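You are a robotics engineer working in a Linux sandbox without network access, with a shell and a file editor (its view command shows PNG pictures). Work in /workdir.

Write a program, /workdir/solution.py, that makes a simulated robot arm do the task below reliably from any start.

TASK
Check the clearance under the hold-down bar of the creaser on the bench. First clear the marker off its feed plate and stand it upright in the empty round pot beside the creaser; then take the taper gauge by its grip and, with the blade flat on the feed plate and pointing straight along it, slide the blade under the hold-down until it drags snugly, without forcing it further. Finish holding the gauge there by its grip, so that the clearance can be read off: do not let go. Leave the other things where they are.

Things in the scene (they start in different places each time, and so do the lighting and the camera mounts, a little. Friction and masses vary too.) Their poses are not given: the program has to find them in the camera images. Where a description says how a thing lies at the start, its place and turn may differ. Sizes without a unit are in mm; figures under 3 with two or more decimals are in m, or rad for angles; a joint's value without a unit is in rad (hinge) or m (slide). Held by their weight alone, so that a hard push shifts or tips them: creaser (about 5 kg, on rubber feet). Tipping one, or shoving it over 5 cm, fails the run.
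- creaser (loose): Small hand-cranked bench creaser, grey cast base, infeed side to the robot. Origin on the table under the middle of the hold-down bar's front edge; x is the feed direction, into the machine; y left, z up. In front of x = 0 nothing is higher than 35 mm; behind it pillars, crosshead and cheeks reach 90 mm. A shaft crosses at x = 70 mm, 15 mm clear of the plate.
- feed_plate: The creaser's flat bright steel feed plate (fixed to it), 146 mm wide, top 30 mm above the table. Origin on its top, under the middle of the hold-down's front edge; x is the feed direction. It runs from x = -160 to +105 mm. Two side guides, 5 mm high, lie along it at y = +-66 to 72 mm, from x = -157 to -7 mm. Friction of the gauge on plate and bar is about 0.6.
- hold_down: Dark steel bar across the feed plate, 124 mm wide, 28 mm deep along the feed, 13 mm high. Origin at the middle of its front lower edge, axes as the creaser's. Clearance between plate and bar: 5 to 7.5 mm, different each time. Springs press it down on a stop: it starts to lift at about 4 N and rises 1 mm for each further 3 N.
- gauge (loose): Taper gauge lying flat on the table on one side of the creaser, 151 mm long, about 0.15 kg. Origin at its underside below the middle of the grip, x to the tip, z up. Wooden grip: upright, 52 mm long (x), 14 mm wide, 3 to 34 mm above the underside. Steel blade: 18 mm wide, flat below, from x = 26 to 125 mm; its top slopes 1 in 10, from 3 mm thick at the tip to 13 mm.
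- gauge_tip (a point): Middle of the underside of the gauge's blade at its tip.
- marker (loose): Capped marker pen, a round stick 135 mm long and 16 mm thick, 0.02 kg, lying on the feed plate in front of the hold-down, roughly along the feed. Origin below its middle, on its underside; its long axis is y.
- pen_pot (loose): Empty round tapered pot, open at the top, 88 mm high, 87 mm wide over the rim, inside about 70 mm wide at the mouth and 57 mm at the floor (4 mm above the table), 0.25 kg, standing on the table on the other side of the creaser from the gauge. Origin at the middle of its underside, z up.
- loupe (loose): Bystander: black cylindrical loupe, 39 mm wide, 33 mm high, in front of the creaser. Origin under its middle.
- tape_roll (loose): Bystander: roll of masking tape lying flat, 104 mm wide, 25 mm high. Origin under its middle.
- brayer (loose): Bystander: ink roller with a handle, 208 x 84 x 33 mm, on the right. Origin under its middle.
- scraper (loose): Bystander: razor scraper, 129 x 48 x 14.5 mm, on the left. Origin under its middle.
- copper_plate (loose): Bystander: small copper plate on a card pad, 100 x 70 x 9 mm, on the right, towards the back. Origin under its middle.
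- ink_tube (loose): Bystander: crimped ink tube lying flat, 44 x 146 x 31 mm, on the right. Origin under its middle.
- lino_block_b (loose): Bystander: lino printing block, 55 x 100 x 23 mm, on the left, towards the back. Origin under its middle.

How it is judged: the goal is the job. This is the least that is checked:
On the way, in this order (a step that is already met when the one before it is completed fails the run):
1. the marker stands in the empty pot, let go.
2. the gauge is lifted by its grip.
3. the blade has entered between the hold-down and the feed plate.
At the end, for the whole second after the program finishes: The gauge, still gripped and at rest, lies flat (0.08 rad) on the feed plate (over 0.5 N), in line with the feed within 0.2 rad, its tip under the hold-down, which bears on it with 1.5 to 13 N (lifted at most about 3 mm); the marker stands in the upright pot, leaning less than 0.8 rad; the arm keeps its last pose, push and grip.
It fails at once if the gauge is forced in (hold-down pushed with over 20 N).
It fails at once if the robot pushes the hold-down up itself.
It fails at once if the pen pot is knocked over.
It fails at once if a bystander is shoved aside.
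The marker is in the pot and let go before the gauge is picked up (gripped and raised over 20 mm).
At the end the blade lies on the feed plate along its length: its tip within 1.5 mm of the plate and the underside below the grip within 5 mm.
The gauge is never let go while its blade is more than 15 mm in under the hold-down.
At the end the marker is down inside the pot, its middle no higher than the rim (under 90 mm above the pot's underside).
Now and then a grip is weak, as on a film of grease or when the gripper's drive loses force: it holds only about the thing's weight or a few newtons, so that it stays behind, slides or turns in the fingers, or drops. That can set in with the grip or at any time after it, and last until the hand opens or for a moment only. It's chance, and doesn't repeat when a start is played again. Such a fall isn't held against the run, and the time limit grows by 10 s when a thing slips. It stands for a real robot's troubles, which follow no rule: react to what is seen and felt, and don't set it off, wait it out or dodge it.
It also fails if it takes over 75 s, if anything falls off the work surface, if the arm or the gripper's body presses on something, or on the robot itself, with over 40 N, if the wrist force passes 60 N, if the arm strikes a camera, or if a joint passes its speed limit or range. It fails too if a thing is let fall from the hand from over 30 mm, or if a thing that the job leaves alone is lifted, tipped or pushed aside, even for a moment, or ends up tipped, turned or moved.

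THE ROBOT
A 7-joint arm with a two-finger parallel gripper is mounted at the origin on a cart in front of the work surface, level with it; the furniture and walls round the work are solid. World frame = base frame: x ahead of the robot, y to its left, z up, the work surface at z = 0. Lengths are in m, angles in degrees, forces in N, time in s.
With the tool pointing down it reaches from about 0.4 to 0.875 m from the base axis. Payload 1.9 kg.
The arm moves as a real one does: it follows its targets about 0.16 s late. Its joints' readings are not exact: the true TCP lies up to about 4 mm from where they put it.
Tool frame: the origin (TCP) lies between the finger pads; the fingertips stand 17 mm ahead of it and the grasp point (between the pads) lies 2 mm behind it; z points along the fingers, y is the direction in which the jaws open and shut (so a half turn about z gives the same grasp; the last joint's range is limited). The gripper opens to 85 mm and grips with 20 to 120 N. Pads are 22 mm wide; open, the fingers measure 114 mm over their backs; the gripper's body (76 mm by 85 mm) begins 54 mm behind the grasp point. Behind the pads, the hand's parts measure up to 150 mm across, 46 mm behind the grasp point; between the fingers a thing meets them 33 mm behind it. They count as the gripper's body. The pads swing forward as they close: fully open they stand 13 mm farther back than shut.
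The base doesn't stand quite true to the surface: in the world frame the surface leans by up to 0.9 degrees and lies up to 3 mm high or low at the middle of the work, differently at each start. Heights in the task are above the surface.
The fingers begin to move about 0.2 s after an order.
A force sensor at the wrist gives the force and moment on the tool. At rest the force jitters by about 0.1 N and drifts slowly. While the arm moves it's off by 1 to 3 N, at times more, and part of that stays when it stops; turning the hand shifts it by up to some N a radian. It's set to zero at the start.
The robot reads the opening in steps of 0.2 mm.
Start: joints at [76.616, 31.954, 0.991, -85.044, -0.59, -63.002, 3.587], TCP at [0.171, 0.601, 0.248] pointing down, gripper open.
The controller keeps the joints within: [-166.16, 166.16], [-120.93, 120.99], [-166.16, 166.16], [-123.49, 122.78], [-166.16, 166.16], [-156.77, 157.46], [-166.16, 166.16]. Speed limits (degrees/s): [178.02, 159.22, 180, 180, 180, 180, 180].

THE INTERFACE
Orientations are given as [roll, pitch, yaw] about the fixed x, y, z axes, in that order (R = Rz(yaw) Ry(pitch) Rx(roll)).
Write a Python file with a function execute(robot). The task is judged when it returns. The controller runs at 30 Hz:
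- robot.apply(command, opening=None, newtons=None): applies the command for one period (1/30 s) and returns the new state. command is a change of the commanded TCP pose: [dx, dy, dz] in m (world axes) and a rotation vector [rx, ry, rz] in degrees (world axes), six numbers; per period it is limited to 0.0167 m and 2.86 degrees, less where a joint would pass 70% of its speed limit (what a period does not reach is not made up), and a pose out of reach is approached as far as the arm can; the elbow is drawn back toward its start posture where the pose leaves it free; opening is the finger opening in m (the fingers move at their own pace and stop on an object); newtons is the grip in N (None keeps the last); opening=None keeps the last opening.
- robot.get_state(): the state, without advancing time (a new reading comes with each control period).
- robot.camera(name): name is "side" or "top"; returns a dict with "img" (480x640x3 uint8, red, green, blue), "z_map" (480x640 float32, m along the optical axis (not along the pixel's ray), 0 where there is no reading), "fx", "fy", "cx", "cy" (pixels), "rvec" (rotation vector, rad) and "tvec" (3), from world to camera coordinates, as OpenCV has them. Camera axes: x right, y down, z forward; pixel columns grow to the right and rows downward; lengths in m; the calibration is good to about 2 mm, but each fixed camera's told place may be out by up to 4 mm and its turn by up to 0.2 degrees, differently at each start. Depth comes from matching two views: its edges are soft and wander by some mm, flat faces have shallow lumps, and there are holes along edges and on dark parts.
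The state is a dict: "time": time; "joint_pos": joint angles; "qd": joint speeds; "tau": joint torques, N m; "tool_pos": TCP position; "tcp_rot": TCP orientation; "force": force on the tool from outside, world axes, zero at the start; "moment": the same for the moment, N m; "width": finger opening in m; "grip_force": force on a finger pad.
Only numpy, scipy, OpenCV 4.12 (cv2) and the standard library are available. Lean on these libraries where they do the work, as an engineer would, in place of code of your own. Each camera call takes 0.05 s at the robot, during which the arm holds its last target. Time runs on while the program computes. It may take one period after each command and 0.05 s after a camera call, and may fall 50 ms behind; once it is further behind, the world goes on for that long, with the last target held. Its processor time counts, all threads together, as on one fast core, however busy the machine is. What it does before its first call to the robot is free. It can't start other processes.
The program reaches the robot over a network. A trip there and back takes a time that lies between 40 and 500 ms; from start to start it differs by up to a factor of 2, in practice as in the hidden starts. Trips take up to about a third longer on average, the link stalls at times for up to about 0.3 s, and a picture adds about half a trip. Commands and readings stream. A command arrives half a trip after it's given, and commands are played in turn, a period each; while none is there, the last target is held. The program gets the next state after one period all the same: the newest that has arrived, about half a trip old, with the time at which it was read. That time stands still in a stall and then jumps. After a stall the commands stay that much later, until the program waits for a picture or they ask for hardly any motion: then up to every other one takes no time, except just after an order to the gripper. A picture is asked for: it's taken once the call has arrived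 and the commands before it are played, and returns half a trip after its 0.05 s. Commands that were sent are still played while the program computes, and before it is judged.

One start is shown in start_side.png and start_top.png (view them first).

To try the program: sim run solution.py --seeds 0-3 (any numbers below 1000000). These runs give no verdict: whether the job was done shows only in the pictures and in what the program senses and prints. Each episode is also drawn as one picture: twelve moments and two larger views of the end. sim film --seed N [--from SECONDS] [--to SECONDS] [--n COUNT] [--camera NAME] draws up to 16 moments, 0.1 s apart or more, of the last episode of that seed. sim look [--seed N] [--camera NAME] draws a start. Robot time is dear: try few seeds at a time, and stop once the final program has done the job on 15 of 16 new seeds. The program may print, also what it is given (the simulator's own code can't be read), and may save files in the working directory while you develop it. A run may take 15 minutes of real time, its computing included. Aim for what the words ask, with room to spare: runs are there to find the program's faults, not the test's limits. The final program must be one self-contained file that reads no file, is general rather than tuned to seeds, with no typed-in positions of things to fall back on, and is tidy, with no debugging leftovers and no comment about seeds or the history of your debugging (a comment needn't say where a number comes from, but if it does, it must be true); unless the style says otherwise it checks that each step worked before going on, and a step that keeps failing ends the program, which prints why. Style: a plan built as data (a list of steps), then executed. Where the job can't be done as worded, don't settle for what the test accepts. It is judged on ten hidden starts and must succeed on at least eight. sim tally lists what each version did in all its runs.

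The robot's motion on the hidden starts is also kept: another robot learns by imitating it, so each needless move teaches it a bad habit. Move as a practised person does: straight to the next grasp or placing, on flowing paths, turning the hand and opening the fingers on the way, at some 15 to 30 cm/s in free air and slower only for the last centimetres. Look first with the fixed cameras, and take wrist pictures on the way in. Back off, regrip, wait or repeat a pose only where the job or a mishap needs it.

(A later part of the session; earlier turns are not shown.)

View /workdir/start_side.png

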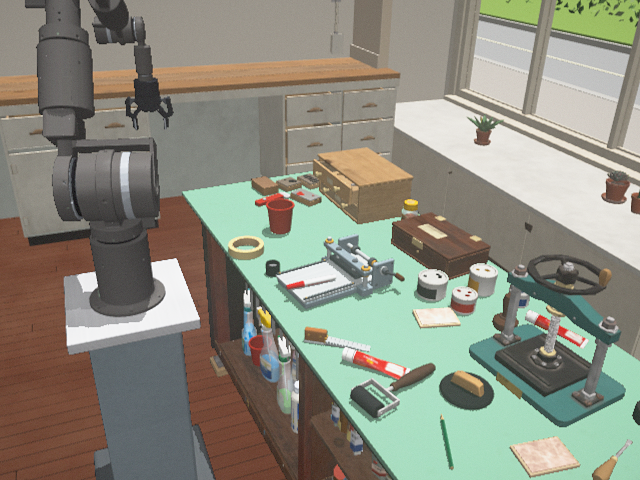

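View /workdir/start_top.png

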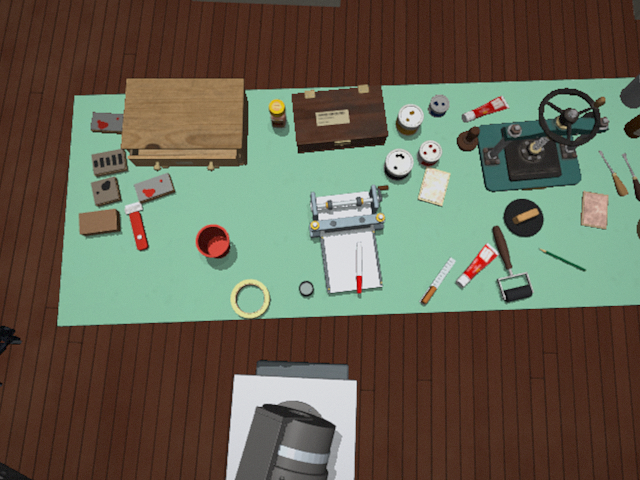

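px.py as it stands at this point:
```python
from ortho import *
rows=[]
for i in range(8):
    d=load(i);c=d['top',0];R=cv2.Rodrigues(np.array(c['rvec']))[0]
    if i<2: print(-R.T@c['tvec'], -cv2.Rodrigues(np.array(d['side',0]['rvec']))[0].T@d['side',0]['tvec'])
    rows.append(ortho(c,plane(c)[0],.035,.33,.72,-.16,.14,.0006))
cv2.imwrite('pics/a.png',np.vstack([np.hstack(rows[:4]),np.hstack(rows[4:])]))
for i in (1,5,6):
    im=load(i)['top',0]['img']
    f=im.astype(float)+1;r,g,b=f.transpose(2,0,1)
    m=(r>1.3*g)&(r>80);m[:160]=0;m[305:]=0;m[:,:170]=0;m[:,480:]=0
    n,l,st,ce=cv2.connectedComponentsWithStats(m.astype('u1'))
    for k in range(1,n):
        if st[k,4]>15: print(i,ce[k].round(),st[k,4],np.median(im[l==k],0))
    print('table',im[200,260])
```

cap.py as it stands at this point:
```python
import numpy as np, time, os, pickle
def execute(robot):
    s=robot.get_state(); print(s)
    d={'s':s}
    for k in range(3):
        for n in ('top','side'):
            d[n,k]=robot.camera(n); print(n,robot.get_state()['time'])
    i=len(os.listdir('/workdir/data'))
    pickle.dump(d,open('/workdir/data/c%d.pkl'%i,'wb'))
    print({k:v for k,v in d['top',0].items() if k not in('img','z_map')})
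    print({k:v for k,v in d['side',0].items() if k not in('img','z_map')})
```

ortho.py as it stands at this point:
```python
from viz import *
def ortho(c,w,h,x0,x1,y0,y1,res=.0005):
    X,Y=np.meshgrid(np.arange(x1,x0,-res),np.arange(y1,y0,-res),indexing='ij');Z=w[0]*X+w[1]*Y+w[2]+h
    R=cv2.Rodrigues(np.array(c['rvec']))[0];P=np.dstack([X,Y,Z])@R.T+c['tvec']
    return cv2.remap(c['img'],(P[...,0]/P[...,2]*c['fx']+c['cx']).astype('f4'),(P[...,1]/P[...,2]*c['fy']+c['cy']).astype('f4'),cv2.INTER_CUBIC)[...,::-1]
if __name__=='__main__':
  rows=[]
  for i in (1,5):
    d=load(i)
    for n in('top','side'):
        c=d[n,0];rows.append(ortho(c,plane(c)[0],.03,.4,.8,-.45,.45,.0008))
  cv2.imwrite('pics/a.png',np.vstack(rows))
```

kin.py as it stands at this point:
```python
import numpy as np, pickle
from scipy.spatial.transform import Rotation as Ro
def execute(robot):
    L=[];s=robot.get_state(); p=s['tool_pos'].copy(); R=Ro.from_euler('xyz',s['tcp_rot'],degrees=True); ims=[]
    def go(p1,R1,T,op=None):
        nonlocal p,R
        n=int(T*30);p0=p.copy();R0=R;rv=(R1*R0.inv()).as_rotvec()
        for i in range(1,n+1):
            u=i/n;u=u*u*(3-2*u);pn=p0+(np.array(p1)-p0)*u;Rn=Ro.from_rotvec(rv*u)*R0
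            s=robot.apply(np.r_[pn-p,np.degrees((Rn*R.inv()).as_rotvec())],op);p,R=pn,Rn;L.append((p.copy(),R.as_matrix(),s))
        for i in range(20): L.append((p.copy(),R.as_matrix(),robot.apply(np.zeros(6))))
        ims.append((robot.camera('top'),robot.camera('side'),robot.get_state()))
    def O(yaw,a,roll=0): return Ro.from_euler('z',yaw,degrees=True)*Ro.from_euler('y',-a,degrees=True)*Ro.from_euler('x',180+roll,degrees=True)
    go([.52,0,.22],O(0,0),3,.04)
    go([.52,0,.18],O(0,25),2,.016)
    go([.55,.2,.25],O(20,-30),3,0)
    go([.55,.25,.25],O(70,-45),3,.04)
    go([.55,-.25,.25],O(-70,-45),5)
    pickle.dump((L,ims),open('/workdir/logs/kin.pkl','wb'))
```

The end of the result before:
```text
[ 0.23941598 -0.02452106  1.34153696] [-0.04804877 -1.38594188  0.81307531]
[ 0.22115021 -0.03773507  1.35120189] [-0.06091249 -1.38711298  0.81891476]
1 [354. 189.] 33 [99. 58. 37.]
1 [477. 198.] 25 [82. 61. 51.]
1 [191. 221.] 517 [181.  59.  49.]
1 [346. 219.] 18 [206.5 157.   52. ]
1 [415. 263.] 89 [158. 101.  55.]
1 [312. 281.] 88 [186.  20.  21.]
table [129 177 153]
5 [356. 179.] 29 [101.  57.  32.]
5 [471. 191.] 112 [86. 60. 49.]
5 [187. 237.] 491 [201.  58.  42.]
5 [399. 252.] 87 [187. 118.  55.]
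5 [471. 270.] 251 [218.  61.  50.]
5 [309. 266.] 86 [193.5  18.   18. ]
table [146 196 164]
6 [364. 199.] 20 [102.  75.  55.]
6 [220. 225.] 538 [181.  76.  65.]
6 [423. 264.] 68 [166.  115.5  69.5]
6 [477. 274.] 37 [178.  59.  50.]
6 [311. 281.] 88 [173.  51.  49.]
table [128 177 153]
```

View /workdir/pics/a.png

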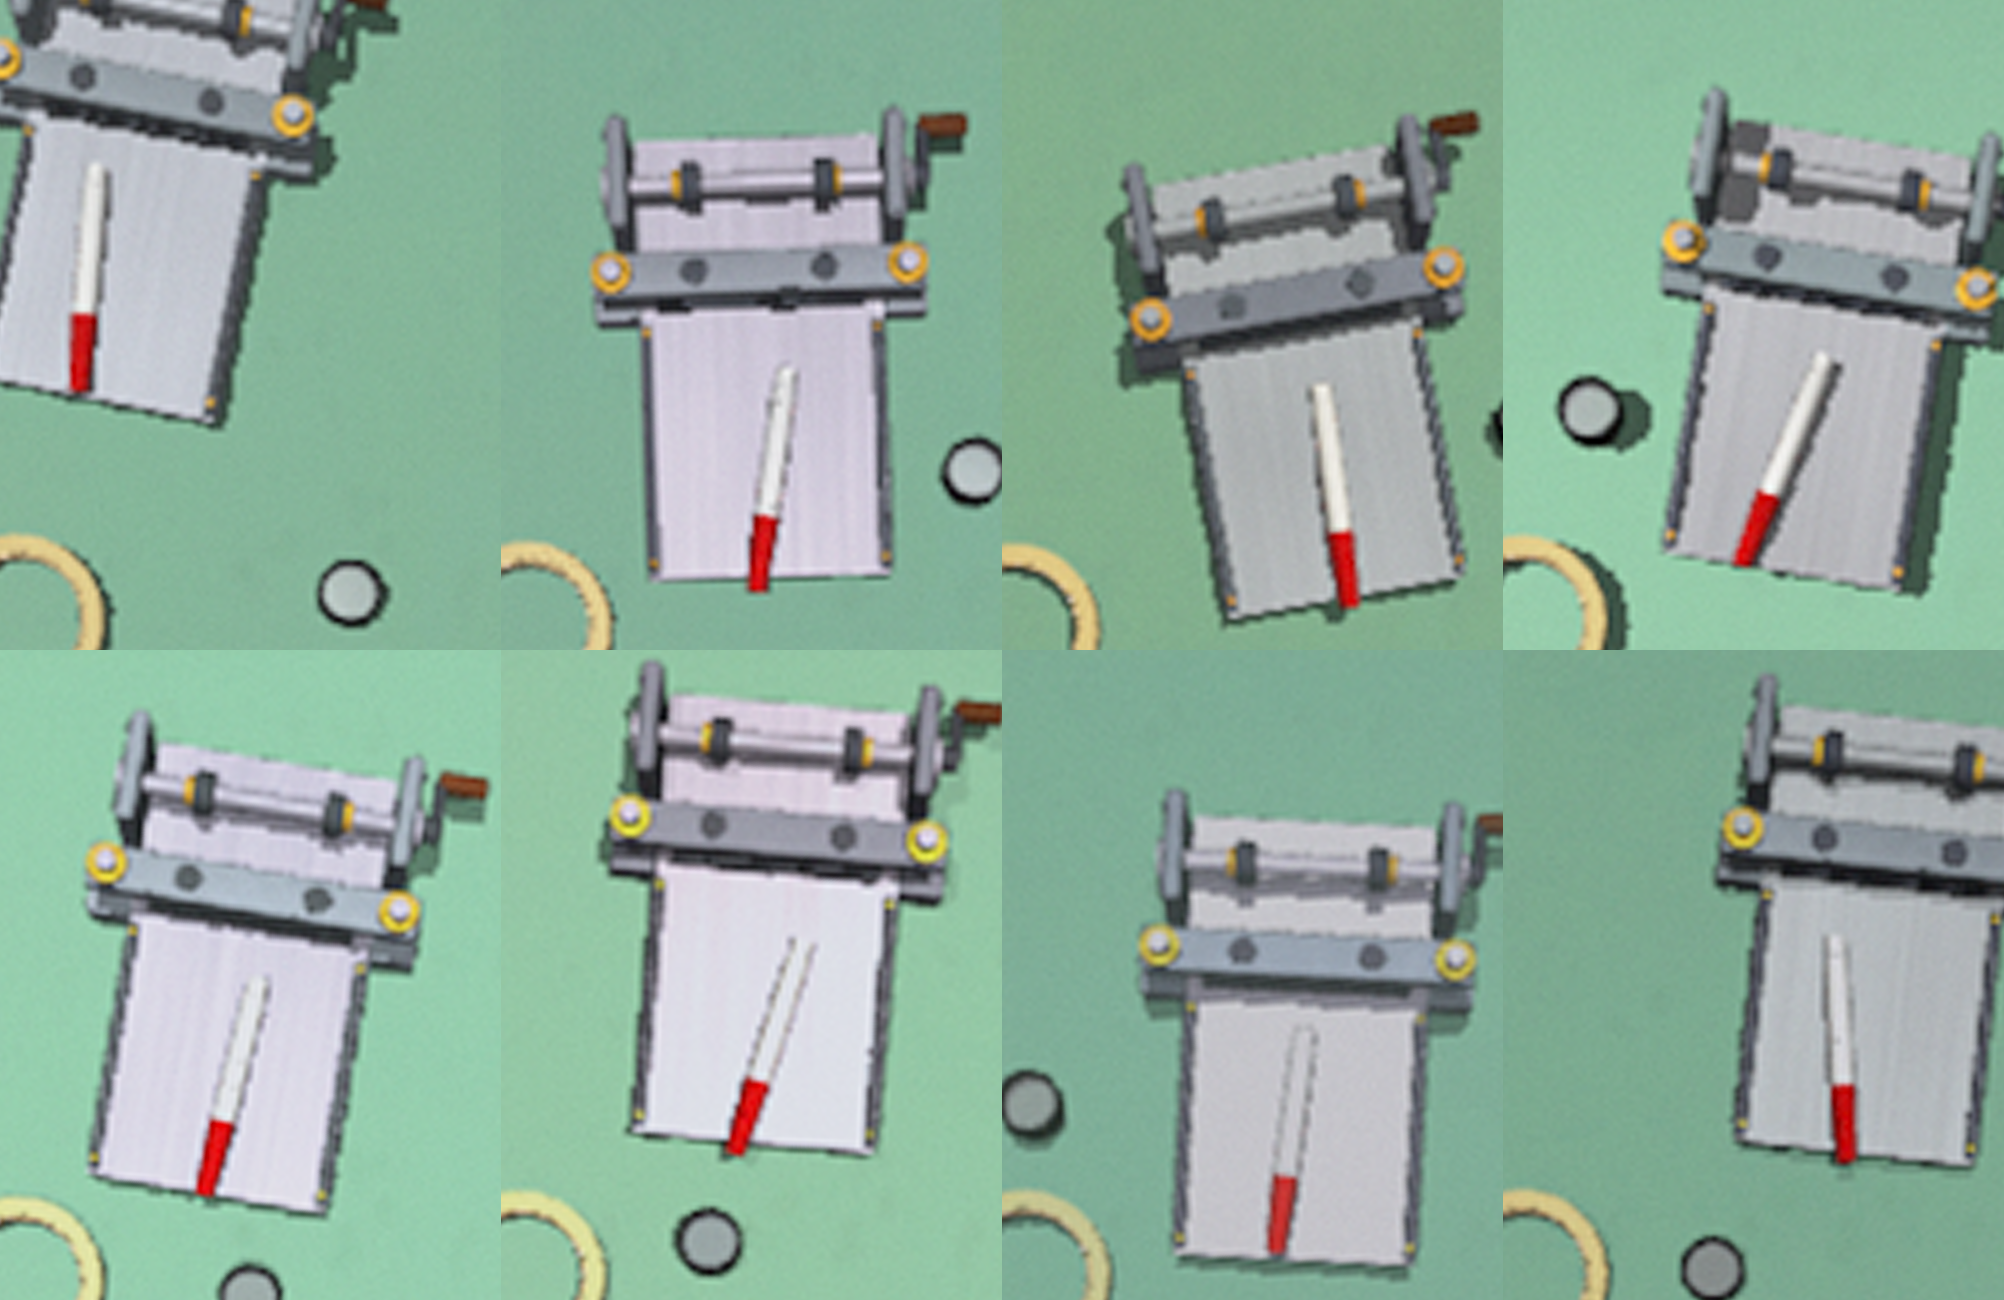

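```bash
cd /workdir; cat > p_vision.py <<'E'
"""Check the clearance under the creaser's hold-down bar with the taper gauge.

The marker is moved from the feed plate into the pot, then the gauge is slid
under the bar until it drags. Places come from the fixed cameras; heights and
the snug fit are felt with the wrist's force sensor. PLAN, at the end of the
file, lists the steps. Lengths are in m, angles in rad, forces in N.
"""
import itertools
from collections import Counter, namedtuple

import cv2
import numpy as np
from scipy.interpolate import BSpline
from scipy.ndimage import gaussian_filter1d
from scipy.spatial.transform import Rotation

DT = 1 / 30
UP = np.array([0.0, 0.0, 1.0])

# Sizes of the things.
PLATE_TOP = 0.030
PLATE_FRONT, PLATE_HALF_WIDTH = -0.160, 0.073
MARKER_LENGTH, MARKER_RADIUS, CAP_LENGTH = 0.135, 0.008, 0.045
POT_RIM, POT_FLOOR, POT_RADIUS = 0.088, 0.004, 0.0435
GAUGE_TIP = 0.125


class StepFailed(Exception):
    """A step did not have its effect; `resume` names the step to go back to."""

    def __init__(self, reason, resume=None):
        super().__init__(reason)
        self.resume = resume


def heading(yaw):
    return np.array([np.cos(yaw), np.sin(yaw), 0.0])


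def wrap(angle):
    return (angle + np.pi) % (2 * np.pi) - np.pi


def ramp(value, low, high):
    return np.clip((value - low) / (high - low), 0, 1)


# --------------------------------------------------------------------------
# Seeing. A "bench point" is (x, y, height above the work surface).
# --------------------------------------------------------------------------

class Place(namedtuple("Place", "x y h yaw")):
    """Where a thing lies: its origin as a bench point, and its turn."""

    def at(self, x=0.0, y=0.0, h=0.0):
        return (np.array(self[:3]) + x * heading(self.yaw)
                + y * heading(self.yaw + np.pi / 2) + h * UP)

    def local(self, points):
        return Rotation.from_euler("z", -self.yaw).apply(np.asarray(points) - self[:3])


class View:
    """One picture, with maps (0..1) of the colours and shapes looked for."""

    def __init__(self, shot, plane=None):
        self.shot = shot
        self.rot = cv2.Rodrigues(np.asarray(shot["rvec"], float))[0]
        self.shift = np.asarray(shot["tvec"], float)
        self.eye = -self.rot.T @ self.shift
        depth = shot["z_map"]
        rows, cols = np.indices(depth.shape, dtype=np.float32)
        rays = np.dstack([(cols - shot["cx"]) / shot["fx"], (rows - shot["cy"]) / shot["fy"],
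                          np.ones_like(cols)]).astype(np.float32)
        self.rays = cv2.transform(rays, self.rot.T)
        self.cloud = self.rays * depth[..., None] + self.eye.astype(np.float32)
        self.valid = depth > 0
        self.plane = self._fit_surface() if plane is None else plane
        a, b, c = self.plane
        self.cloud[..., 2] -= a * self.cloud[..., 0] + b * self.cloud[..., 1] + c
        self.height = np.where(self.valid, self.cloud[..., 2], np.float32(0))
        self.maps = self._make_maps()

    def _fit_surface(self):
        points = self.cloud[::3, ::3][self.valid[::3, ::3]].astype(float)
        points = points[(abs(points[:, 2]) < 0.025) & (abs(points[:, 1]) < 0.55)
                        & (points[:, 0] > 0.3) & (points[:, 0] < 0.9)]
        basis = np.c_[points[:, :2], np.ones(len(points))]
        keep = np.ones(len(points), bool)
        for band in (0.008, 0.005, 0.004, 0.003, 0.003):
            plane = np.linalg.lstsq(basis[keep], points[keep, 2], rcond=None)[0]
            keep = abs(points[:, 2] - basis @ plane) < band
        return plane

    def _make_maps(self):
        r, g, b = cv2.split(self.shot["img"].astype(np.float32))
        top = cv2.max(cv2.max(r, g), b) + 12
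        grey = (r + g + b) / 3
        warm, yellow = (r - g) / top, (g - b) / top
        green = ramp(-warm, 0.04, 0.16) * ramp(yellow, -0.02, 0.05)
        red = ramp(warm, 0.2, 0.45) * ramp(yellow, 0.2, 0.12)
        maps = {
            "green": green,
            "red": red,
            "bright red": red * ramp(r - g, 30, 120),
            "wood": ramp(warm, 0.08, 0.2) * ramp(warm, 0.55, 0.45) * ramp(yellow, 0.1, 0.2),
            "brass": ramp(yellow, 0.15, 0.4) * ramp(warm, -0.12, -0.04),
            "pale": (1 - green) * ramp(abs(warm) + abs(yellow), 0.3, 0.15) * ramp(grey, 60, 140),
            "outline": ramp(cv2.morphologyEx(grey, cv2.MORPH_BLACKHAT, np.ones((5, 5))), 3, 40),
            "bright line": ramp(cv2.morphologyEx(grey, cv2.MORPH_TOPHAT, np.ones((9, 9))), 3, 40),
            "height": cv2.blur(np.clip(self.height, -0.01, 0.1), (3, 3)) * 10,
        }
        return {name: image.astype(np.float32) for name, image in maps.items()}

    def sample(self, name, points):
        """Values of a map at bench points, given as an (n, m, 3) array."""
        a, b, c = self.plane
        to_camera = self.rot @ np.array([[1, 0, 0], [0, 1, 0], [a, b, 1]])
        shot = self.shot
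        lens = np.array([[shot["fx"], 0, shot["cx"]], [0, shot["fy"], shot["cy"]], [0, 0, 1]])
        matrix = lens @ np.c_[to_camera, self.shift + c * self.rot[:, 2]]
        pixels = cv2.perspectiveTransform(np.ascontiguousarray(points, np.float32), matrix)
        return cv2.remap(self.maps[name], pixels, None, cv2.INTER_LINEAR)

    def spots(self, mask, height, stride):
        """Bench points of a mask's pixels, taken to lie at the given height."""
        rays = self.rays[::stride, ::stride][mask[::stride, ::stride]].astype(float)
        normal = np.r_[-self.plane[:2], 1]
        reach = (self.plane[2] + height - self.eye @ normal) / (rays @ normal)
        points = self.eye + rays * reach[:, None]
        points[:, 2] = height
        radius = np.hypot(points[:, 0], points[:, 1])
        return points[(points[:, 0] > 0.2) & (radius < 0.9)]


def grid(xs, ys, hs):
    """All combinations of coordinates given in mm, as points in m."""
    return np.array(list(itertools.product(xs, ys, hs)), float) / 1000


def ring(radius, height, x=0, y=0, count=16):
    """Points on a level circle given in mm, in m."""
    turn = np.linspace(0, 2 * np.pi, count, endpoint=False)
    return np.c_[x + radius * np.cos(turn), y + radius * np.sin(turn), np.full(count, height)] / 1000


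# A template lists (map, weight, points in the thing's own frame).
KNOB = np.array([0.014, 0.0865, 0.084])
CREASER = [
    ("brass", 1.0, np.r_[ring(7.5, 84, 14, 86.5, 8), ring(7.5, 84, 14, -86.5, 8)]),
    ("pale", 0.5, grid(range(-150, -10, 20), (-62, 62), [30])),
    ("pale", -0.5, grid(range(-140, -20, 20), (-69, 69), [35])),
    ("pale", 0.5, grid([-157], range(-60, 61, 15), [30])),
    ("pale", -0.5, grid([-164], range(-60, 61, 15), [30])),
]
POT = [
    ("bright red", 1.0, ring(39.5, 88, count=24)),
    ("bright red", -1.0, ring(47, 88, count=24)),
    ("red", 0.5, ring(25, 88)),
]
MARKER = [  # x runs from the cap to the white end
    ("red", 1.0, grid(range(-64, -24, 6), (-4, 4), [9])),
    ("red", -0.7, grid(range(-64, -24, 6), (-12, 12), [9])),
    ("red", -0.5, grid((-72, -18), (-4, 0, 4), [9])),
    ("pale", 0.5, grid(range(-15, 61, 10), (-3, 3), [9])),
    ("bright line", 0.3, grid(range(-15, 61, 10), (-3, 3), [9])),
    ("outline", 0.3, grid(range(-15, 56, 5), (-7.5, 7.5), [8])),
    ("height", 3.0, grid(range(-15, 56, 10), [0], [12])),
    ("height", -3.0, grid(range(-15, 56, 10), (-22, 22), [0])),
]
GAUGE = [
    ("wood", 1.0, grid(range(-24, 25, 8), (-5, 5), (14, 33))),
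    ("wood", -0.5, np.r_[grid([-34], (-4, 0, 4), [20]), grid([35], (-4, 0, 4), [20])]),
    ("wood", -0.5, grid(range(-24, 25, 12), (-17, 17), [20])),
    ("pale", 1.0, grid(range(42, 123, 10), (-6, 6), [6])),
    ("pale", -0.7, np.r_[grid(range(42, 123, 10), (-13, 13), [5]), grid([130], (-5, 0, 5), [3])]),
    ("outline", 0.3, grid(range(42, 123, 10), (-9, 9), [5])),
    ("height", 2.0, grid((-12, 0, 12, 40, 55), [0], [20])),
    ("height", -2.0, grid((-12, 0, 12, 40, 55), (-28, 28), [0])),
]


def match(view, template, poses):
    """Scores of a template at poses given as rows (x, y, h, yaw)."""
    cos, sin = np.cos(poses[:, 3:]), np.sin(poses[:, 3:])
    total = 0
    for name, weight, points in template:
        x, y, h = points.T
        placed = np.dstack([poses[:, :1] + cos * x - sin * y, poses[:, 1:2] + sin * x + cos * y,
                            poses[:, 2:3] + h])
        total = total + weight * view.sample(name, placed).mean(axis=1)
    return total


def locate(view, template, anchors, offset, yaws, needed):
    """Best Place of a template whose point `offset` is near one of `anchors`, or None."""
    if len(anchors) == 0:
        return None
    anchors = anchors[::1 + len(anchors) * len(yaws) // 12000]
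    offset = np.asarray(offset, float)

    def origins(poses):
        return np.c_[poses[:, :3] - Rotation.from_euler("z", poses[:, 3:]).apply(offset), poses[:, 3]]

    poses = np.c_[np.repeat(anchors, len(yaws), axis=0), np.tile(yaws, len(anchors))]
    poses = poses[np.argsort(-match(view, template, origins(poses)))[:8]]
    moves = grid((0, -1, 1), (0, -1, 1), (0, -1, 1))[:, [0, 1, 2, 2]] * [1, 1, 0, 14]
    for size in (4, 4, 3, 2, 2, 1, 1, 1, 0.5, 0.5):
        trials = poses[:, None] + size * moves
        scores = match(view, template, origins(trials.reshape(-1, 4))).reshape(len(poses), -1)
        poses = trials[np.arange(len(poses)), scores.argmax(axis=1)]
    if scores.max() < needed:
        return None
    x, y, h, yaw = origins(poses)[scores.max(axis=1).argmax()]
    return Place(x, y, h, wrap(yaw))


def on_plate(creaser, points):
    x, y, _ = creaser.local(points).T
    return (x > PLATE_FRONT) & (x < 0) & (abs(y) < PLATE_HALF_WIDTH)


def find_creaser(view):
    knobs = view.spots((view.maps["brass"] > 0.6) & (view.height > 0.04), KNOB[2], 2)
    return locate(view, CREASER, knobs, KNOB, np.radians(np.arange(-60, 61, 3)), 0.8)


def find_pot(view):
    depth_in_red = cv2.distanceTransform((view.maps["red"] > 0.3).astype(np.uint8), cv2.DIST_L2, 3)
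    centres = view.spots(depth_in_red > 6, POT_RIM, 1)
    return locate(view, POT, centres, POT_RIM * UP, [0.0], 0.8)


def find_lying(view, creaser, template, mask, offset, needed, plate_only=False):
    """Find a thing that lies on the feed plate or, failing that, on the bench."""
    yaws = np.radians(np.arange(-180, 180, 8))
    for support in (PLATE_TOP,) if plate_only else (PLATE_TOP, 0.0):
        anchors = view.spots(mask, support + offset[2], 3)
        if support:
            x, y, _ = creaser.local(anchors).T
            anchors = anchors[(x > PLATE_FRONT - 0.05) & (x < 0) & (abs(y) < PLATE_HALF_WIDTH + 0.05)]
        place = locate(view, template, anchors, offset, yaws, needed)
        if place is not None and on_plate(creaser, place.at()) == bool(support):
            return place
    return None


def find_marker(view, creaser, plate_only=False):
    mask = (view.maps["bright red"] > 0.6) & (view.height < 0.06)
    cap = [(CAP_LENGTH - MARKER_LENGTH) / 2, 0, MARKER_RADIUS]
    return find_lying(view, creaser, MARKER, mask, cap, 1.2, plate_only)


def find_gauge(view, creaser):
    mask = (view.maps["wood"] > 0.7) & (view.height > 0.012) & (view.height < 0.07)
    return find_lying(view, creaser, GAUGE, mask, [0, 0, 0.03], 1.2)
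E
cat > tv.py <<'E'
import time,sys,glob,pickle
import p_vision as V
from p_vision import *
np.set_printoptions(precision=3,suppress=True)
def px(v,P):
    P=np.array(P,float);P[:,2]+=P[:,:2]@v.plane[:2]+v.plane[2];Q=P@v.rot.T+v.shift;s=v.shot
    return np.c_[Q[:,0]/Q[:,2]*s['fx']+s['cx'],Q[:,1]/Q[:,2]*s['fy']+s['cy']]
def draw(v,im,pl,pts,K):
    if pl is None: return
    q=px(v,[pl.at(*p) for p in pts]);cv2.polylines(im,[(((q+.5)*K-.5)*8).astype('i4')],True,(255,0,0),1,cv2.LINE_AA,3)
def box(a,b,w,h): return np.array([[a,-w,h],[b,-w,h],[b,w,h],[a,w,h]])/1e3
if __name__=='__main__':
  out=[]
  for i in range(8):
    d=pickle.load(open('data/c%d.pkl'%i,'rb'));t=time.process_time()
    v=View(d['top',0]);t1=time.process_time();c=find_creaser(v);p=find_pot(v);m=find_marker(v,c,True);g=find_gauge(v,c)
    print(i,'%.2f %.2f'%(t1-t,time.process_time()-t1),*[(np.array(x),round(float(match(v,T,np.array([x]))[0]),2)) if x else None for x,T in((c,CREASER),(p,POT),(m,MARKER),(g,GAUGE))],c.local(m.at(.0675)))
    K=3;im=cv2.resize(d['top',0]['img'][...,::-1],None,fx=K,fy=K,interpolation=cv2.INTER_CUBIC)
    draw(v,im,c,box(-160,0,73,30),K);draw(v,im,p,ring(43.5,88),K);draw(v,im,m,box(-67.5,67.5,8,8),K);draw(v,im,g,box(-26,26,7,34),K);draw(v,im,g,box(26,125,9,5),K)
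    out.append(im[170*K:310*K,140*K:470*K])
  cv2.imwrite('pics/a.png',np.vstack([np.hstack(out[i:i+2]) for i in range(0,8,2)]))
E
OMP_NUM_THREADS=1 python3 tv.py
```

View /workdir/pics/a.png

```text
0 0.05 0.10 (array([ 0.639,  0.052,  0.   , -0.195]), 1.45) (array([ 0.5  ,  0.305,  0.   , -0.147]), 1.42) (array([ 0.552,  0.088,  0.03 , -0.063]), 2.29) (array([ 0.462, -0.326,  0.   , -0.566]), 2.31) [-0.026  0.027  0.03 ]
1 0.05 0.09 (array([ 0.535, -0.016,  0.   ,  0.032]), 1.49) (array([ 0.54 ,  0.311, -0.   ,  0.112]), 1.43) (array([ 0.434, -0.023,  0.03 , -0.139]), 2.23) (array([ 0.44 , -0.293,  0.   , -0.216]), 2.28) [-0.034 -0.015  0.03 ]
2 0.03 0.12 (array([ 0.521, -0.038,  0.   ,  0.171]), 1.44) (array([ 0.468, -0.286,  0.   , -0.014]), 1.45) (array([ 0.421, -0.06 ,  0.03 ,  0.126]), 2.29) (array([ 0.379,  0.235,  0.   , -0.195]), 2.13) [-0.034 -0.008  0.03 ]
3 0.04 0.11 (array([ 0.536, -0.054,  0.   , -0.15 ]), 1.55) (array([0.577, 0.427, 0.   , 0.14 ]), 1.42) (array([ 0.443, -0.027,  0.03 , -0.377]), 2.16) (array([ 0.408, -0.262,  0.   , -0.377]), 2.43) [-0.03  -0.003  0.03 ]
4 0.04 0.10 (array([ 0.553, -0.01 ,  0.   , -0.175]), 1.44) (array([0.499, 0.361, 0.   , 0.126]), 1.36) (array([ 0.46 ,  0.   ,  0.03 , -0.251]), 2.35) (array([ 0.413, -0.284,  0.   , -0.475]), 2.25) [-0.026 -0.011  0.03 ]
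5 0.03 0.09 (array([ 0.586, -0.026, -0.   , -0.094]), 1.52) (array([0.526, 0.317, 0.   , 0.161]), 1.48) (array([ 0.483, -0.021,  0.03 , -0.314]), 2.34) (array([ 0.469, -0.254,  0.   , -0.384]), 2.26) [-0.037 -0.02   0.03 ]
6 0.03 0.07 (array([ 0.515, -0.042,  0.   , -0.056]), 1.48) None (array([ 0.425, -0.033,  0.03 , -0.139]), 2.21) (array([ 0.449, -0.331,  0.   ,  0.531]), 2.05) [-0.023 -0.001  0.03 ]
7 0.03 0.09 (array([ 0.578, -0.089,  0.   , -0.119]), 1.54) (array([ 0.4  , -0.219,  0.   , -0.154]), 1.47) (array([ 0.482, -0.062,  0.03 ,  0.042]), 2.22) (array([ 0.538,  0.234,  0.   , -0.412]), 2.21) [-0.032  0.026  0.03 ]
```

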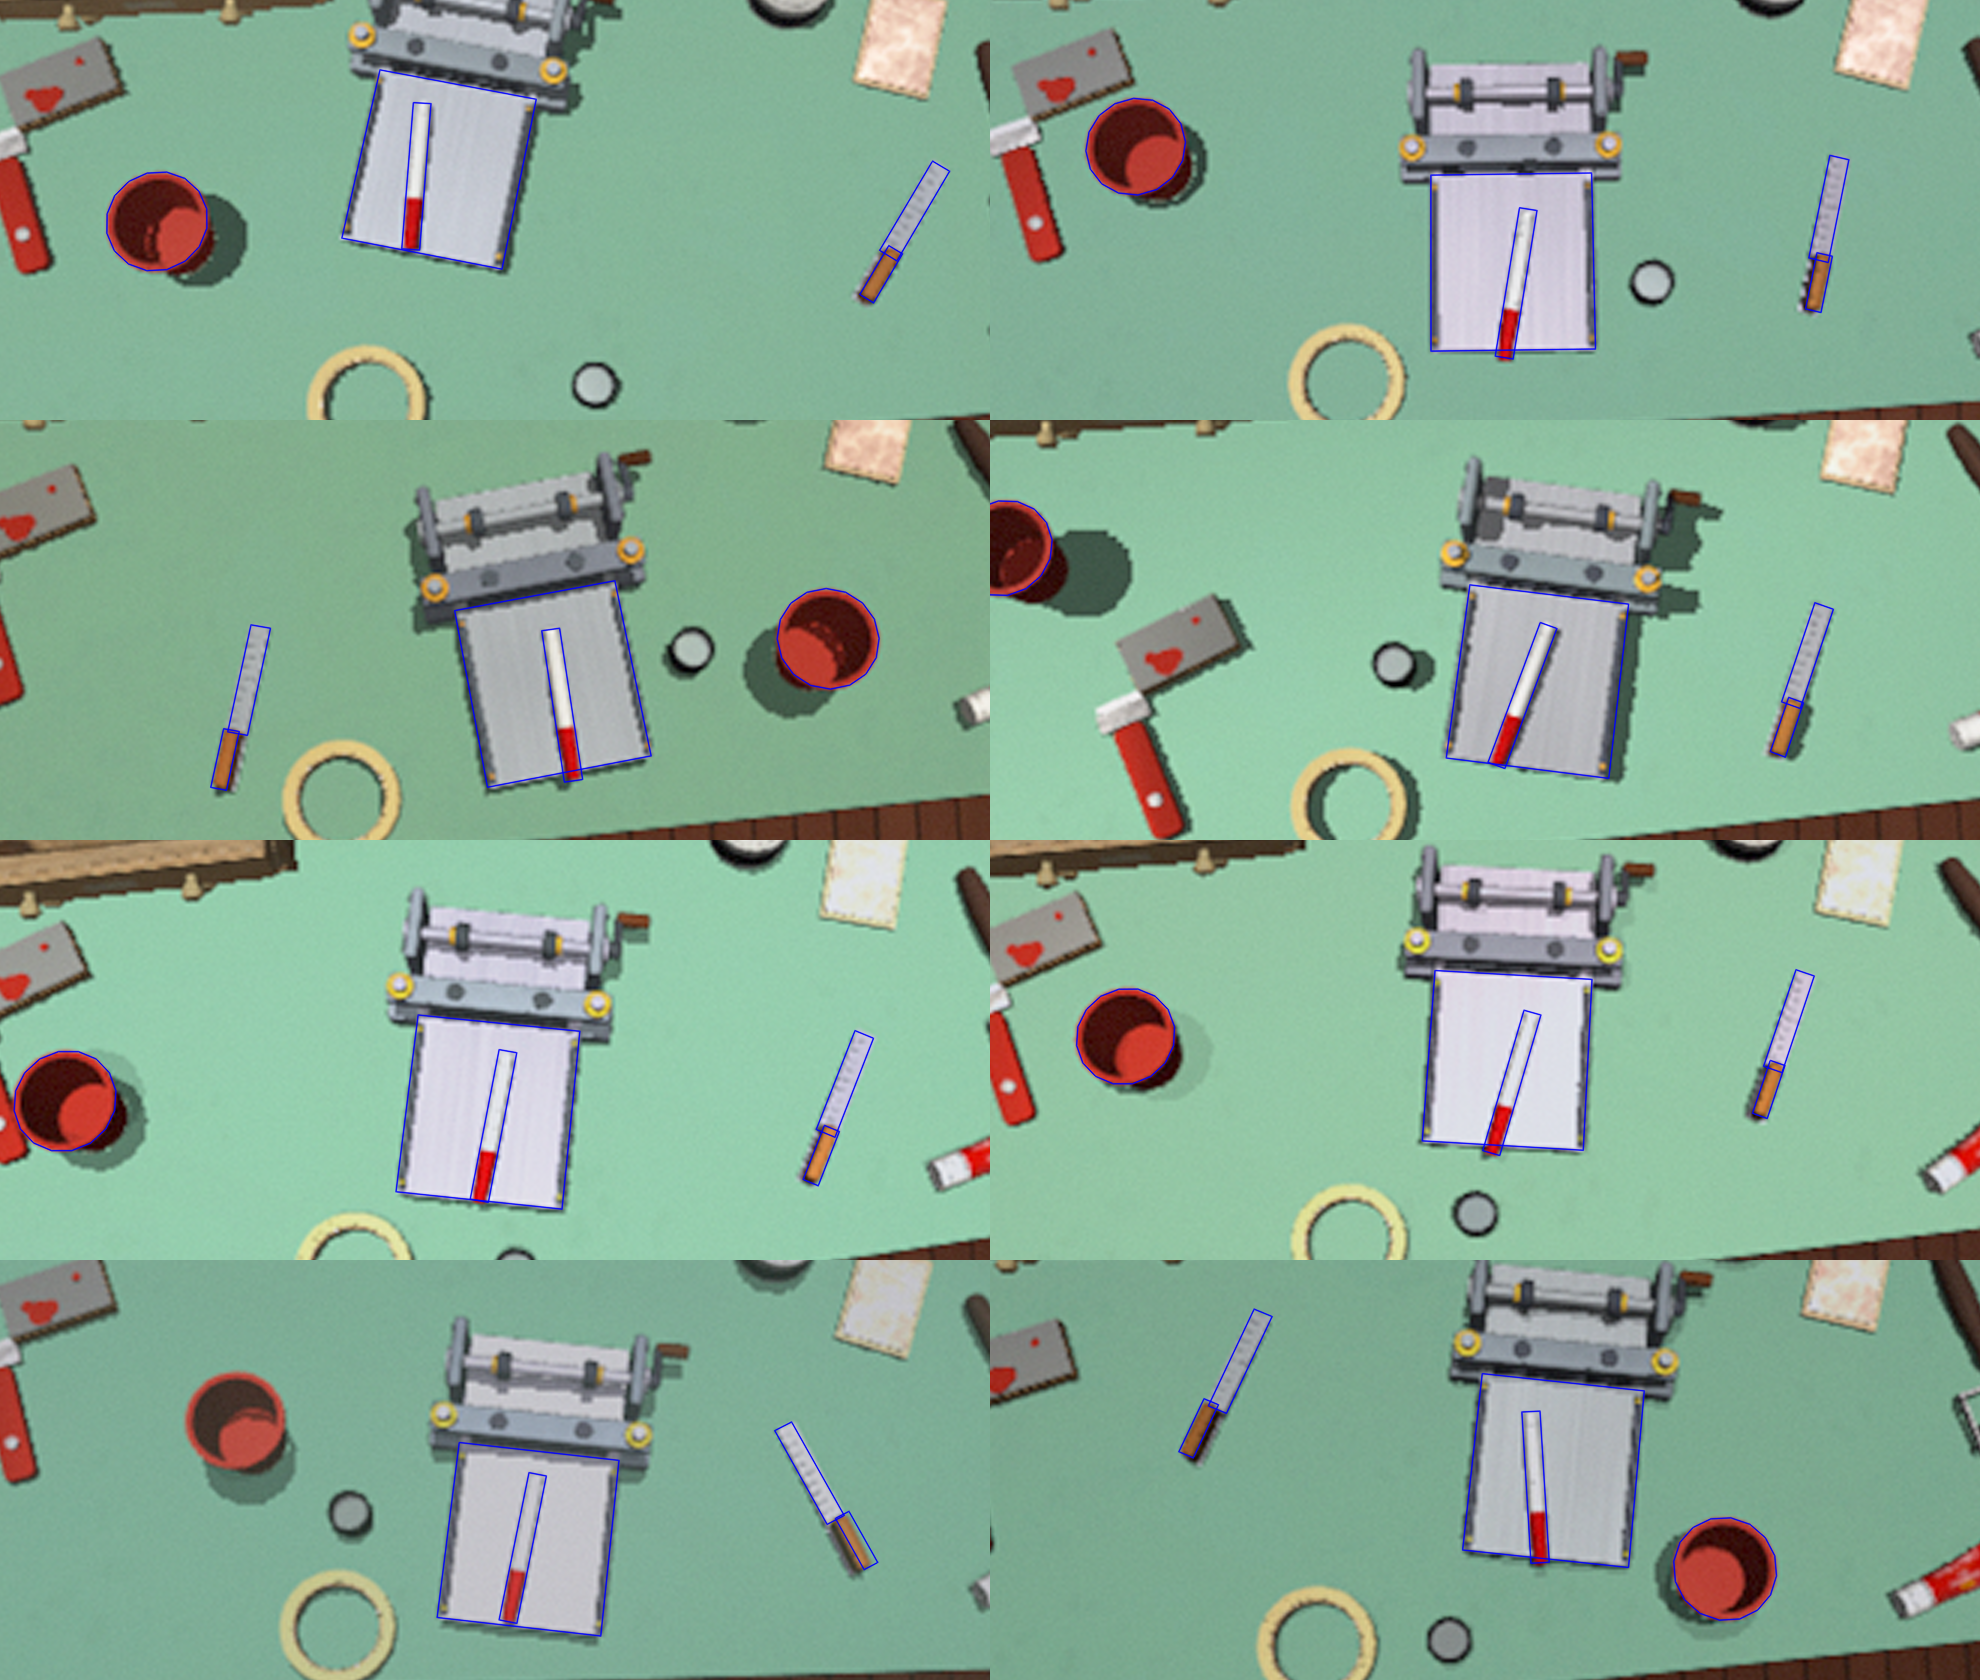

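```bash
cd /workdir; cat > px.py <<'E'
from tv import *
np.set_printoptions(linewidth=250)
o=[]
for i,(u,w) in ((6,(423,264)),(7,(210,227)),(1,(415,263)),(6,(220,225))):
    d=pickle.load(open('data/c%d.pkl'%i,'rb'));v=View(d['top',0]);im=d['top',0]['img']
    print(i,im[w,u-7:u+8].T if u!=220 else im[w-5,u-20:u+20:2].T)
    sl=np.s_[w-25:w+25,u-25:u+25]
    o.append(cv2.resize(np.hstack([im[sl][...,::-1]]+[np.dstack([v.maps[k][sl]*255]*3).astype('u1') for k in('wood','green','red','pale')]),None,fx=6,fy=6,interpolation=0))
cv2.imwrite('pics/a.png',np.vstack(o))
E
python3 px.py
```

View /workdir/pics/a.png

```text
6 [[117  99  99  79  56  84 135 169 181 166 148 127 127 123 124]
 [163 125 102  80  57  69  97 119 126 115 115 152 177 172 173]
 [140 115 106  77  44  46  61  70  73  67  78 126 153 149 150]]
7 [[125 123 114 118 141 151 137 123  90  36  45 109 111  96 124]
 [171 173 150 100  87  96  84  77  54  21  37 108 120 135 170]
 [145 149 129  72  39  49  40  37  24  12  28 111 120 113 146]]
1 [[131 130 117 151 139  66 131 177 175 159 135 119 132 127 130]
 [179 179 165 163 133  41  86 115 115 101  99 146 181 175 177]
 [152 153 140 163 146  21  45  64  63  56  64 123 156 150 149]]
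6 [[121 169 134  62  63  59  62  62  68  80 108 135 149 135 111  71 148 157 126 126]
 [174 113  59  50  50  45  49  49  54  49  60  65  69  62  59  52  65  88 176 173]
 [149  98  49  42  44  39  38  44  46  44  50  55  61  54  49  46  57  77 154 152]]
```

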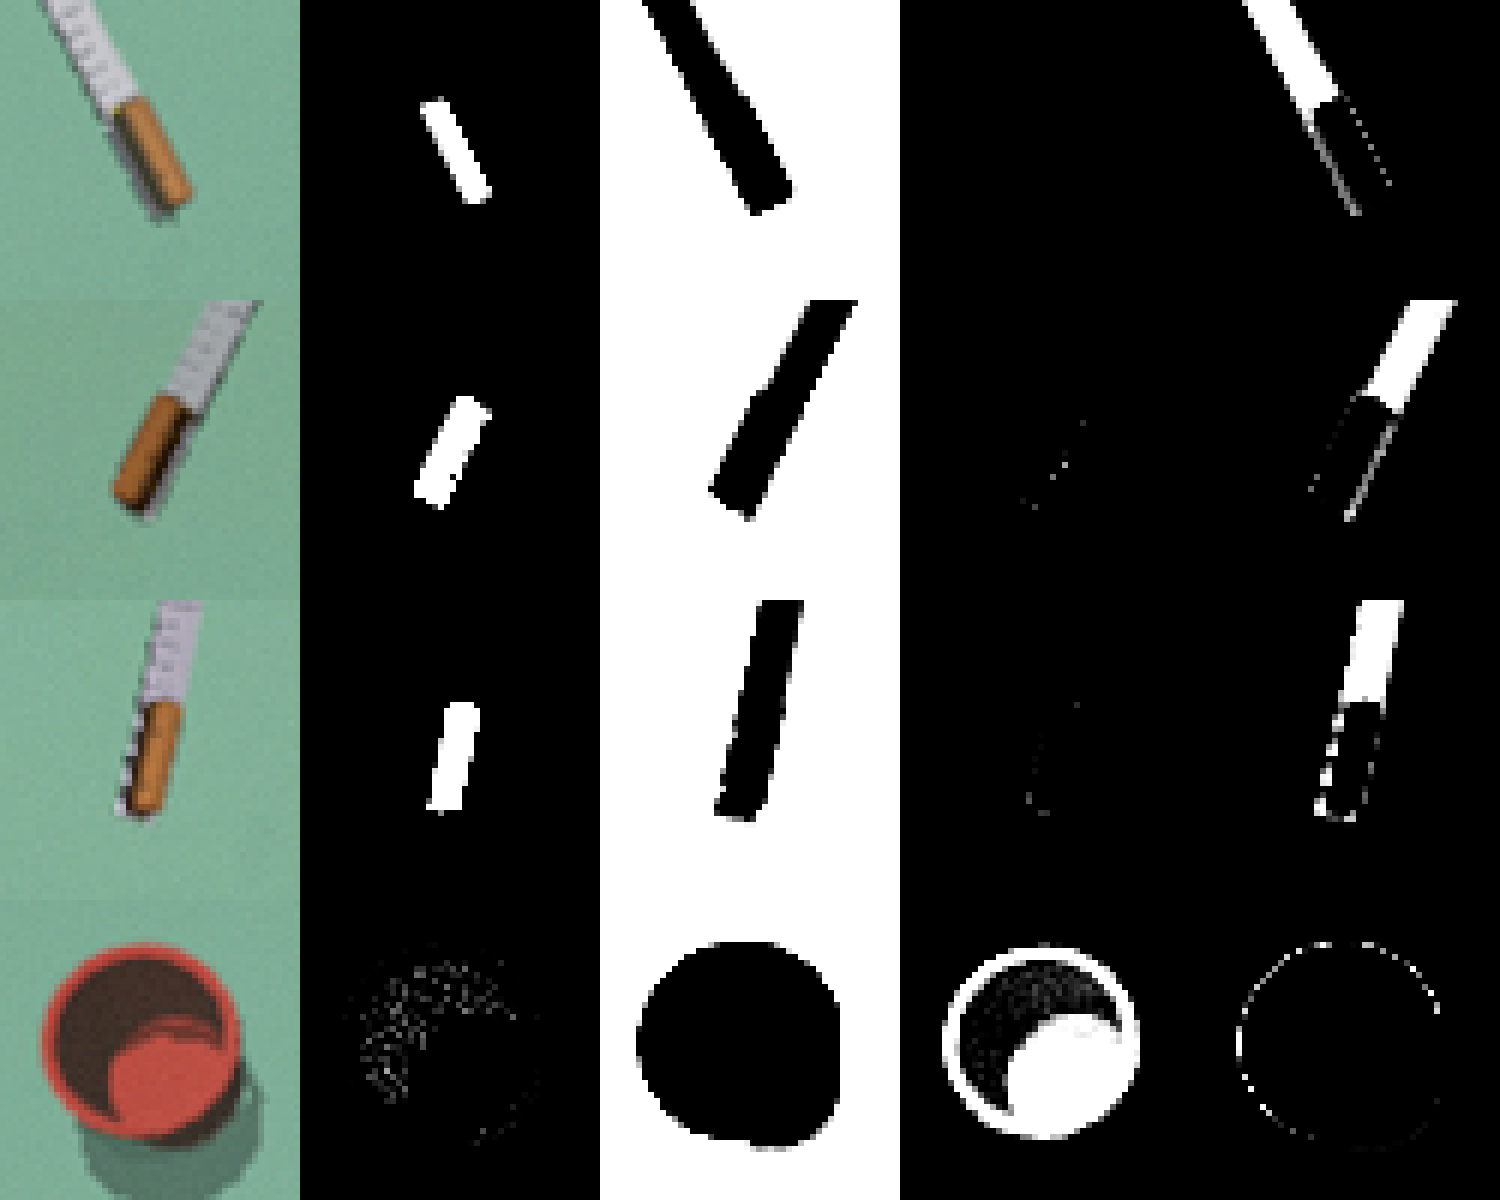

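```bash
cd /workdir; python3 - <<'E'
s=open('p_vision.py').read()
s=s.replace('''        r, g, b = cv2.split(self.shot["img"].astype(np.float32))
''','''        image = self.shot["img"].astype(np.float32)
        haze = np.percentile(image[::4, ::4].min(axis=2), 1)
        r, g, b = cv2.split(cv2.max(image - np.float32(haze), np.zeros_like(image)))
''')
s=s.replace('''    ("red", 0.5, ring(25, 88)),
''','''    ("green", -1.0, np.r_[ring(25, 88), ring(38, 88)]),
    ("height", 0.5, ring(35, 88)),
''')
s=s.replace('''    depth_in_red = cv2.distanceTransform((view.maps["red"] > 0.3).astype(np.uint8), cv2.DIST_L2, 3)
    centres = view.spots(depth_in_red > 6, POT_RIM, 1)
    return locate(view, POT, centres, POT_RIM * UP, [0.0], 0.8)''','''    rim = view.spots(view.maps["bright red"] > 0.5, POT_RIM, 3)
    return locate(view, POT, rim, [0.0395, 0, POT_RIM], np.radians(np.arange(0, 360, 12)), 0.6)''')
s=s.replace('''    ("wood", 1.0, grid(range(-24, 25, 8), (-5, 5), (14, 33))),
''','''    ("wood", 1.0, grid(range(-22, 23, 11), (-4, 4), (22, 32))),
    ("green", -0.5, grid(range(-24, 25, 12), (-7, 7), (2, 30))),
''')
open('p_vision.py','w').write(s)
E
OMP_NUM_THREADS=1 python3 tv.py
cat > model.py <<'E'
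import numpy as np,pickle
from scipy.spatial.transform import Rotation as Ro
W=np.array([[0,0,.1507],[0,.045,.1507],[0,.045,.2549],[0,-.0349,.2549],[0,-.0349,.1978],[0,-.027,.1978],[0,-.027,.3054]]);SG=(1,1,1,-1,1,-1,1)
Q0=np.radians([76.616,31.954,0.991,-85.044,-0.59,-63.002,3.587])
LIM=np.radians([166,120.9,166,123.4,166,156.7,166]);VM=np.radians([178,159,180,180,180,180,180])
def fk(q):
    R=np.eye(3);p=np.zeros(3);A=[];P=[]
    for i in range(7):
        p=p+R@W[i];c,s=np.cos(SG[i]*q[i]),np.sin(SG[i]*q[i])
        A.append(SG[i]*R[:,2 if i%2==0 else 1]);P.append(p)
        R=R@(np.array([[c,-s,0],[s,c,0],[0,0,1]]) if i%2==0 else np.array([[c,0,s],[0,1,0],[-s,0,c]]))
    A=np.array(A);return p,R@np.diag([-1,-1,1]),np.r_[np.cross(A,p-np.array(P)).T,A.T]
def step(q,p,R,k=.02):
    q=q.copy()
    for it in range(3):
        p0,R0,J=fk(q);e=np.r_[p-p0,Ro.from_matrix(R@R0.T).as_rotvec()];Ji=J.T@np.linalg.inv(J@J.T+1e-6*np.eye(6))
        q+=Ji@e
        if it==0: g=np.zeros(7);g[2]=Q0[2]-q[2];q+=(np.eye(7)-Ji@J)@g*k
    return q
if __name__=='__main__':
    L,_=pickle.load(open('logs/kin.pkl','rb'))
    for k in(0,.01,.02,.04,.06,.1):
        q=Q0;e=[]
        for i,(p,R,s) in enumerate(L[:-8]):
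            q=step(q,p,R,k);e.append(np.degrees(q)-L[i+7][2]['joint_pos'])
        print(k,np.abs(e).max(0).round(1))
E
python3 model.py
```

```text
0 0.03 0.10 (array([ 0.64 ,  0.052,  0.   , -0.195]), 1.62) (array([ 0.5  ,  0.305, -0.   , -2.639]), 1.12) (array([ 0.552,  0.088,  0.03 , -0.063]), 2.29) (array([ 0.463, -0.326,  0.   , -0.565]), 2.37) [-0.026  0.027  0.03 ]
1 0.03 0.09 (array([ 0.535, -0.016,  0.   ,  0.032]), 1.67) (array([ 0.54 ,  0.311,  0.   , -0.056]), 1.22) (array([ 0.434, -0.023,  0.03 , -0.139]), 2.23) (array([ 0.442, -0.293,  0.   , -0.23 ]), 2.38) [-0.034 -0.015  0.03 ]
2 0.02 0.09 (array([ 0.521, -0.038,  0.   ,  0.175]), 1.61) (array([ 0.468, -0.286,  0.   , -0.279]), 1.18) (array([ 0.422, -0.06 ,  0.03 ,  0.126]), 2.29) (array([ 0.379,  0.235,  0.   , -0.195]), 2.15) [-0.034 -0.007  0.03 ]
3 0.02 0.09 (array([ 0.536, -0.054, -0.   , -0.15 ]), 1.66) (array([ 0.577,  0.427,  0.   , -2.178]), 1.21) (array([ 0.443, -0.028,  0.03 , -0.377]), 2.17) (array([ 0.409, -0.262,  0.   , -0.377]), 2.43) [-0.03  -0.003  0.03 ]
4 0.02 0.08 (array([ 0.553, -0.01 , -0.   , -0.171]), 1.55) (array([0.499, 0.362, 0.   , 1.061]), 1.06) (array([ 0.46 ,  0.   ,  0.03 , -0.251]), 2.35) (array([ 0.417, -0.285,  0.   , -0.482]), 2.36) [-0.026 -0.011  0.03 ]
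5 0.02 0.08 (array([ 0.586, -0.026, -0.   , -0.094]), 1.62) (array([ 0.527,  0.317,  0.   , -0.873]), 1.19) (array([ 0.483, -0.021,  0.03 , -0.314]), 2.34) (array([ 0.47 , -0.254,  0.   , -0.391]), 2.34) [-0.037 -0.02   0.03 ]
6 0.02 0.06 (array([ 0.515, -0.042,  0.   , -0.056]), 1.62) (array([ 0.516,  0.223,  0.   , -2.388]), 1.1) (array([ 0.425, -0.033,  0.03 , -0.139]), 2.21) (array([ 0.447, -0.328,  0.   ,  0.489]), 2.26) [-0.023 -0.001  0.03 ]
7 0.02 0.08 (array([ 0.578, -0.089,  0.   , -0.119]), 1.65) (array([ 0.4  , -0.219,  0.   ,  0.377]), 1.19) (array([ 0.482, -0.062,  0.03 ,  0.042]), 2.22) (array([ 0.537,  0.234,  0.   , -0.412]), 2.31) [-0.032  0.026  0.03 ]
0 [11.9  7.4 30.7  7.  18.2  7.5 11.6]
0.01 [ 7.3  3.7 17.4  4.2  9.9  3.9  6.8]
0.02 [ 6.5  2.9 14.2  3.5  8.8  3.1  8.1]
0.04 [11.8  4.1 16.5  4.2 16.5  2.5 15.6]
0.06 [14.   4.6 19.2  5.  20.   2.9 19. ]
0.1 [15.6  5.  21.   5.6 23.   3.2 22. ]
```

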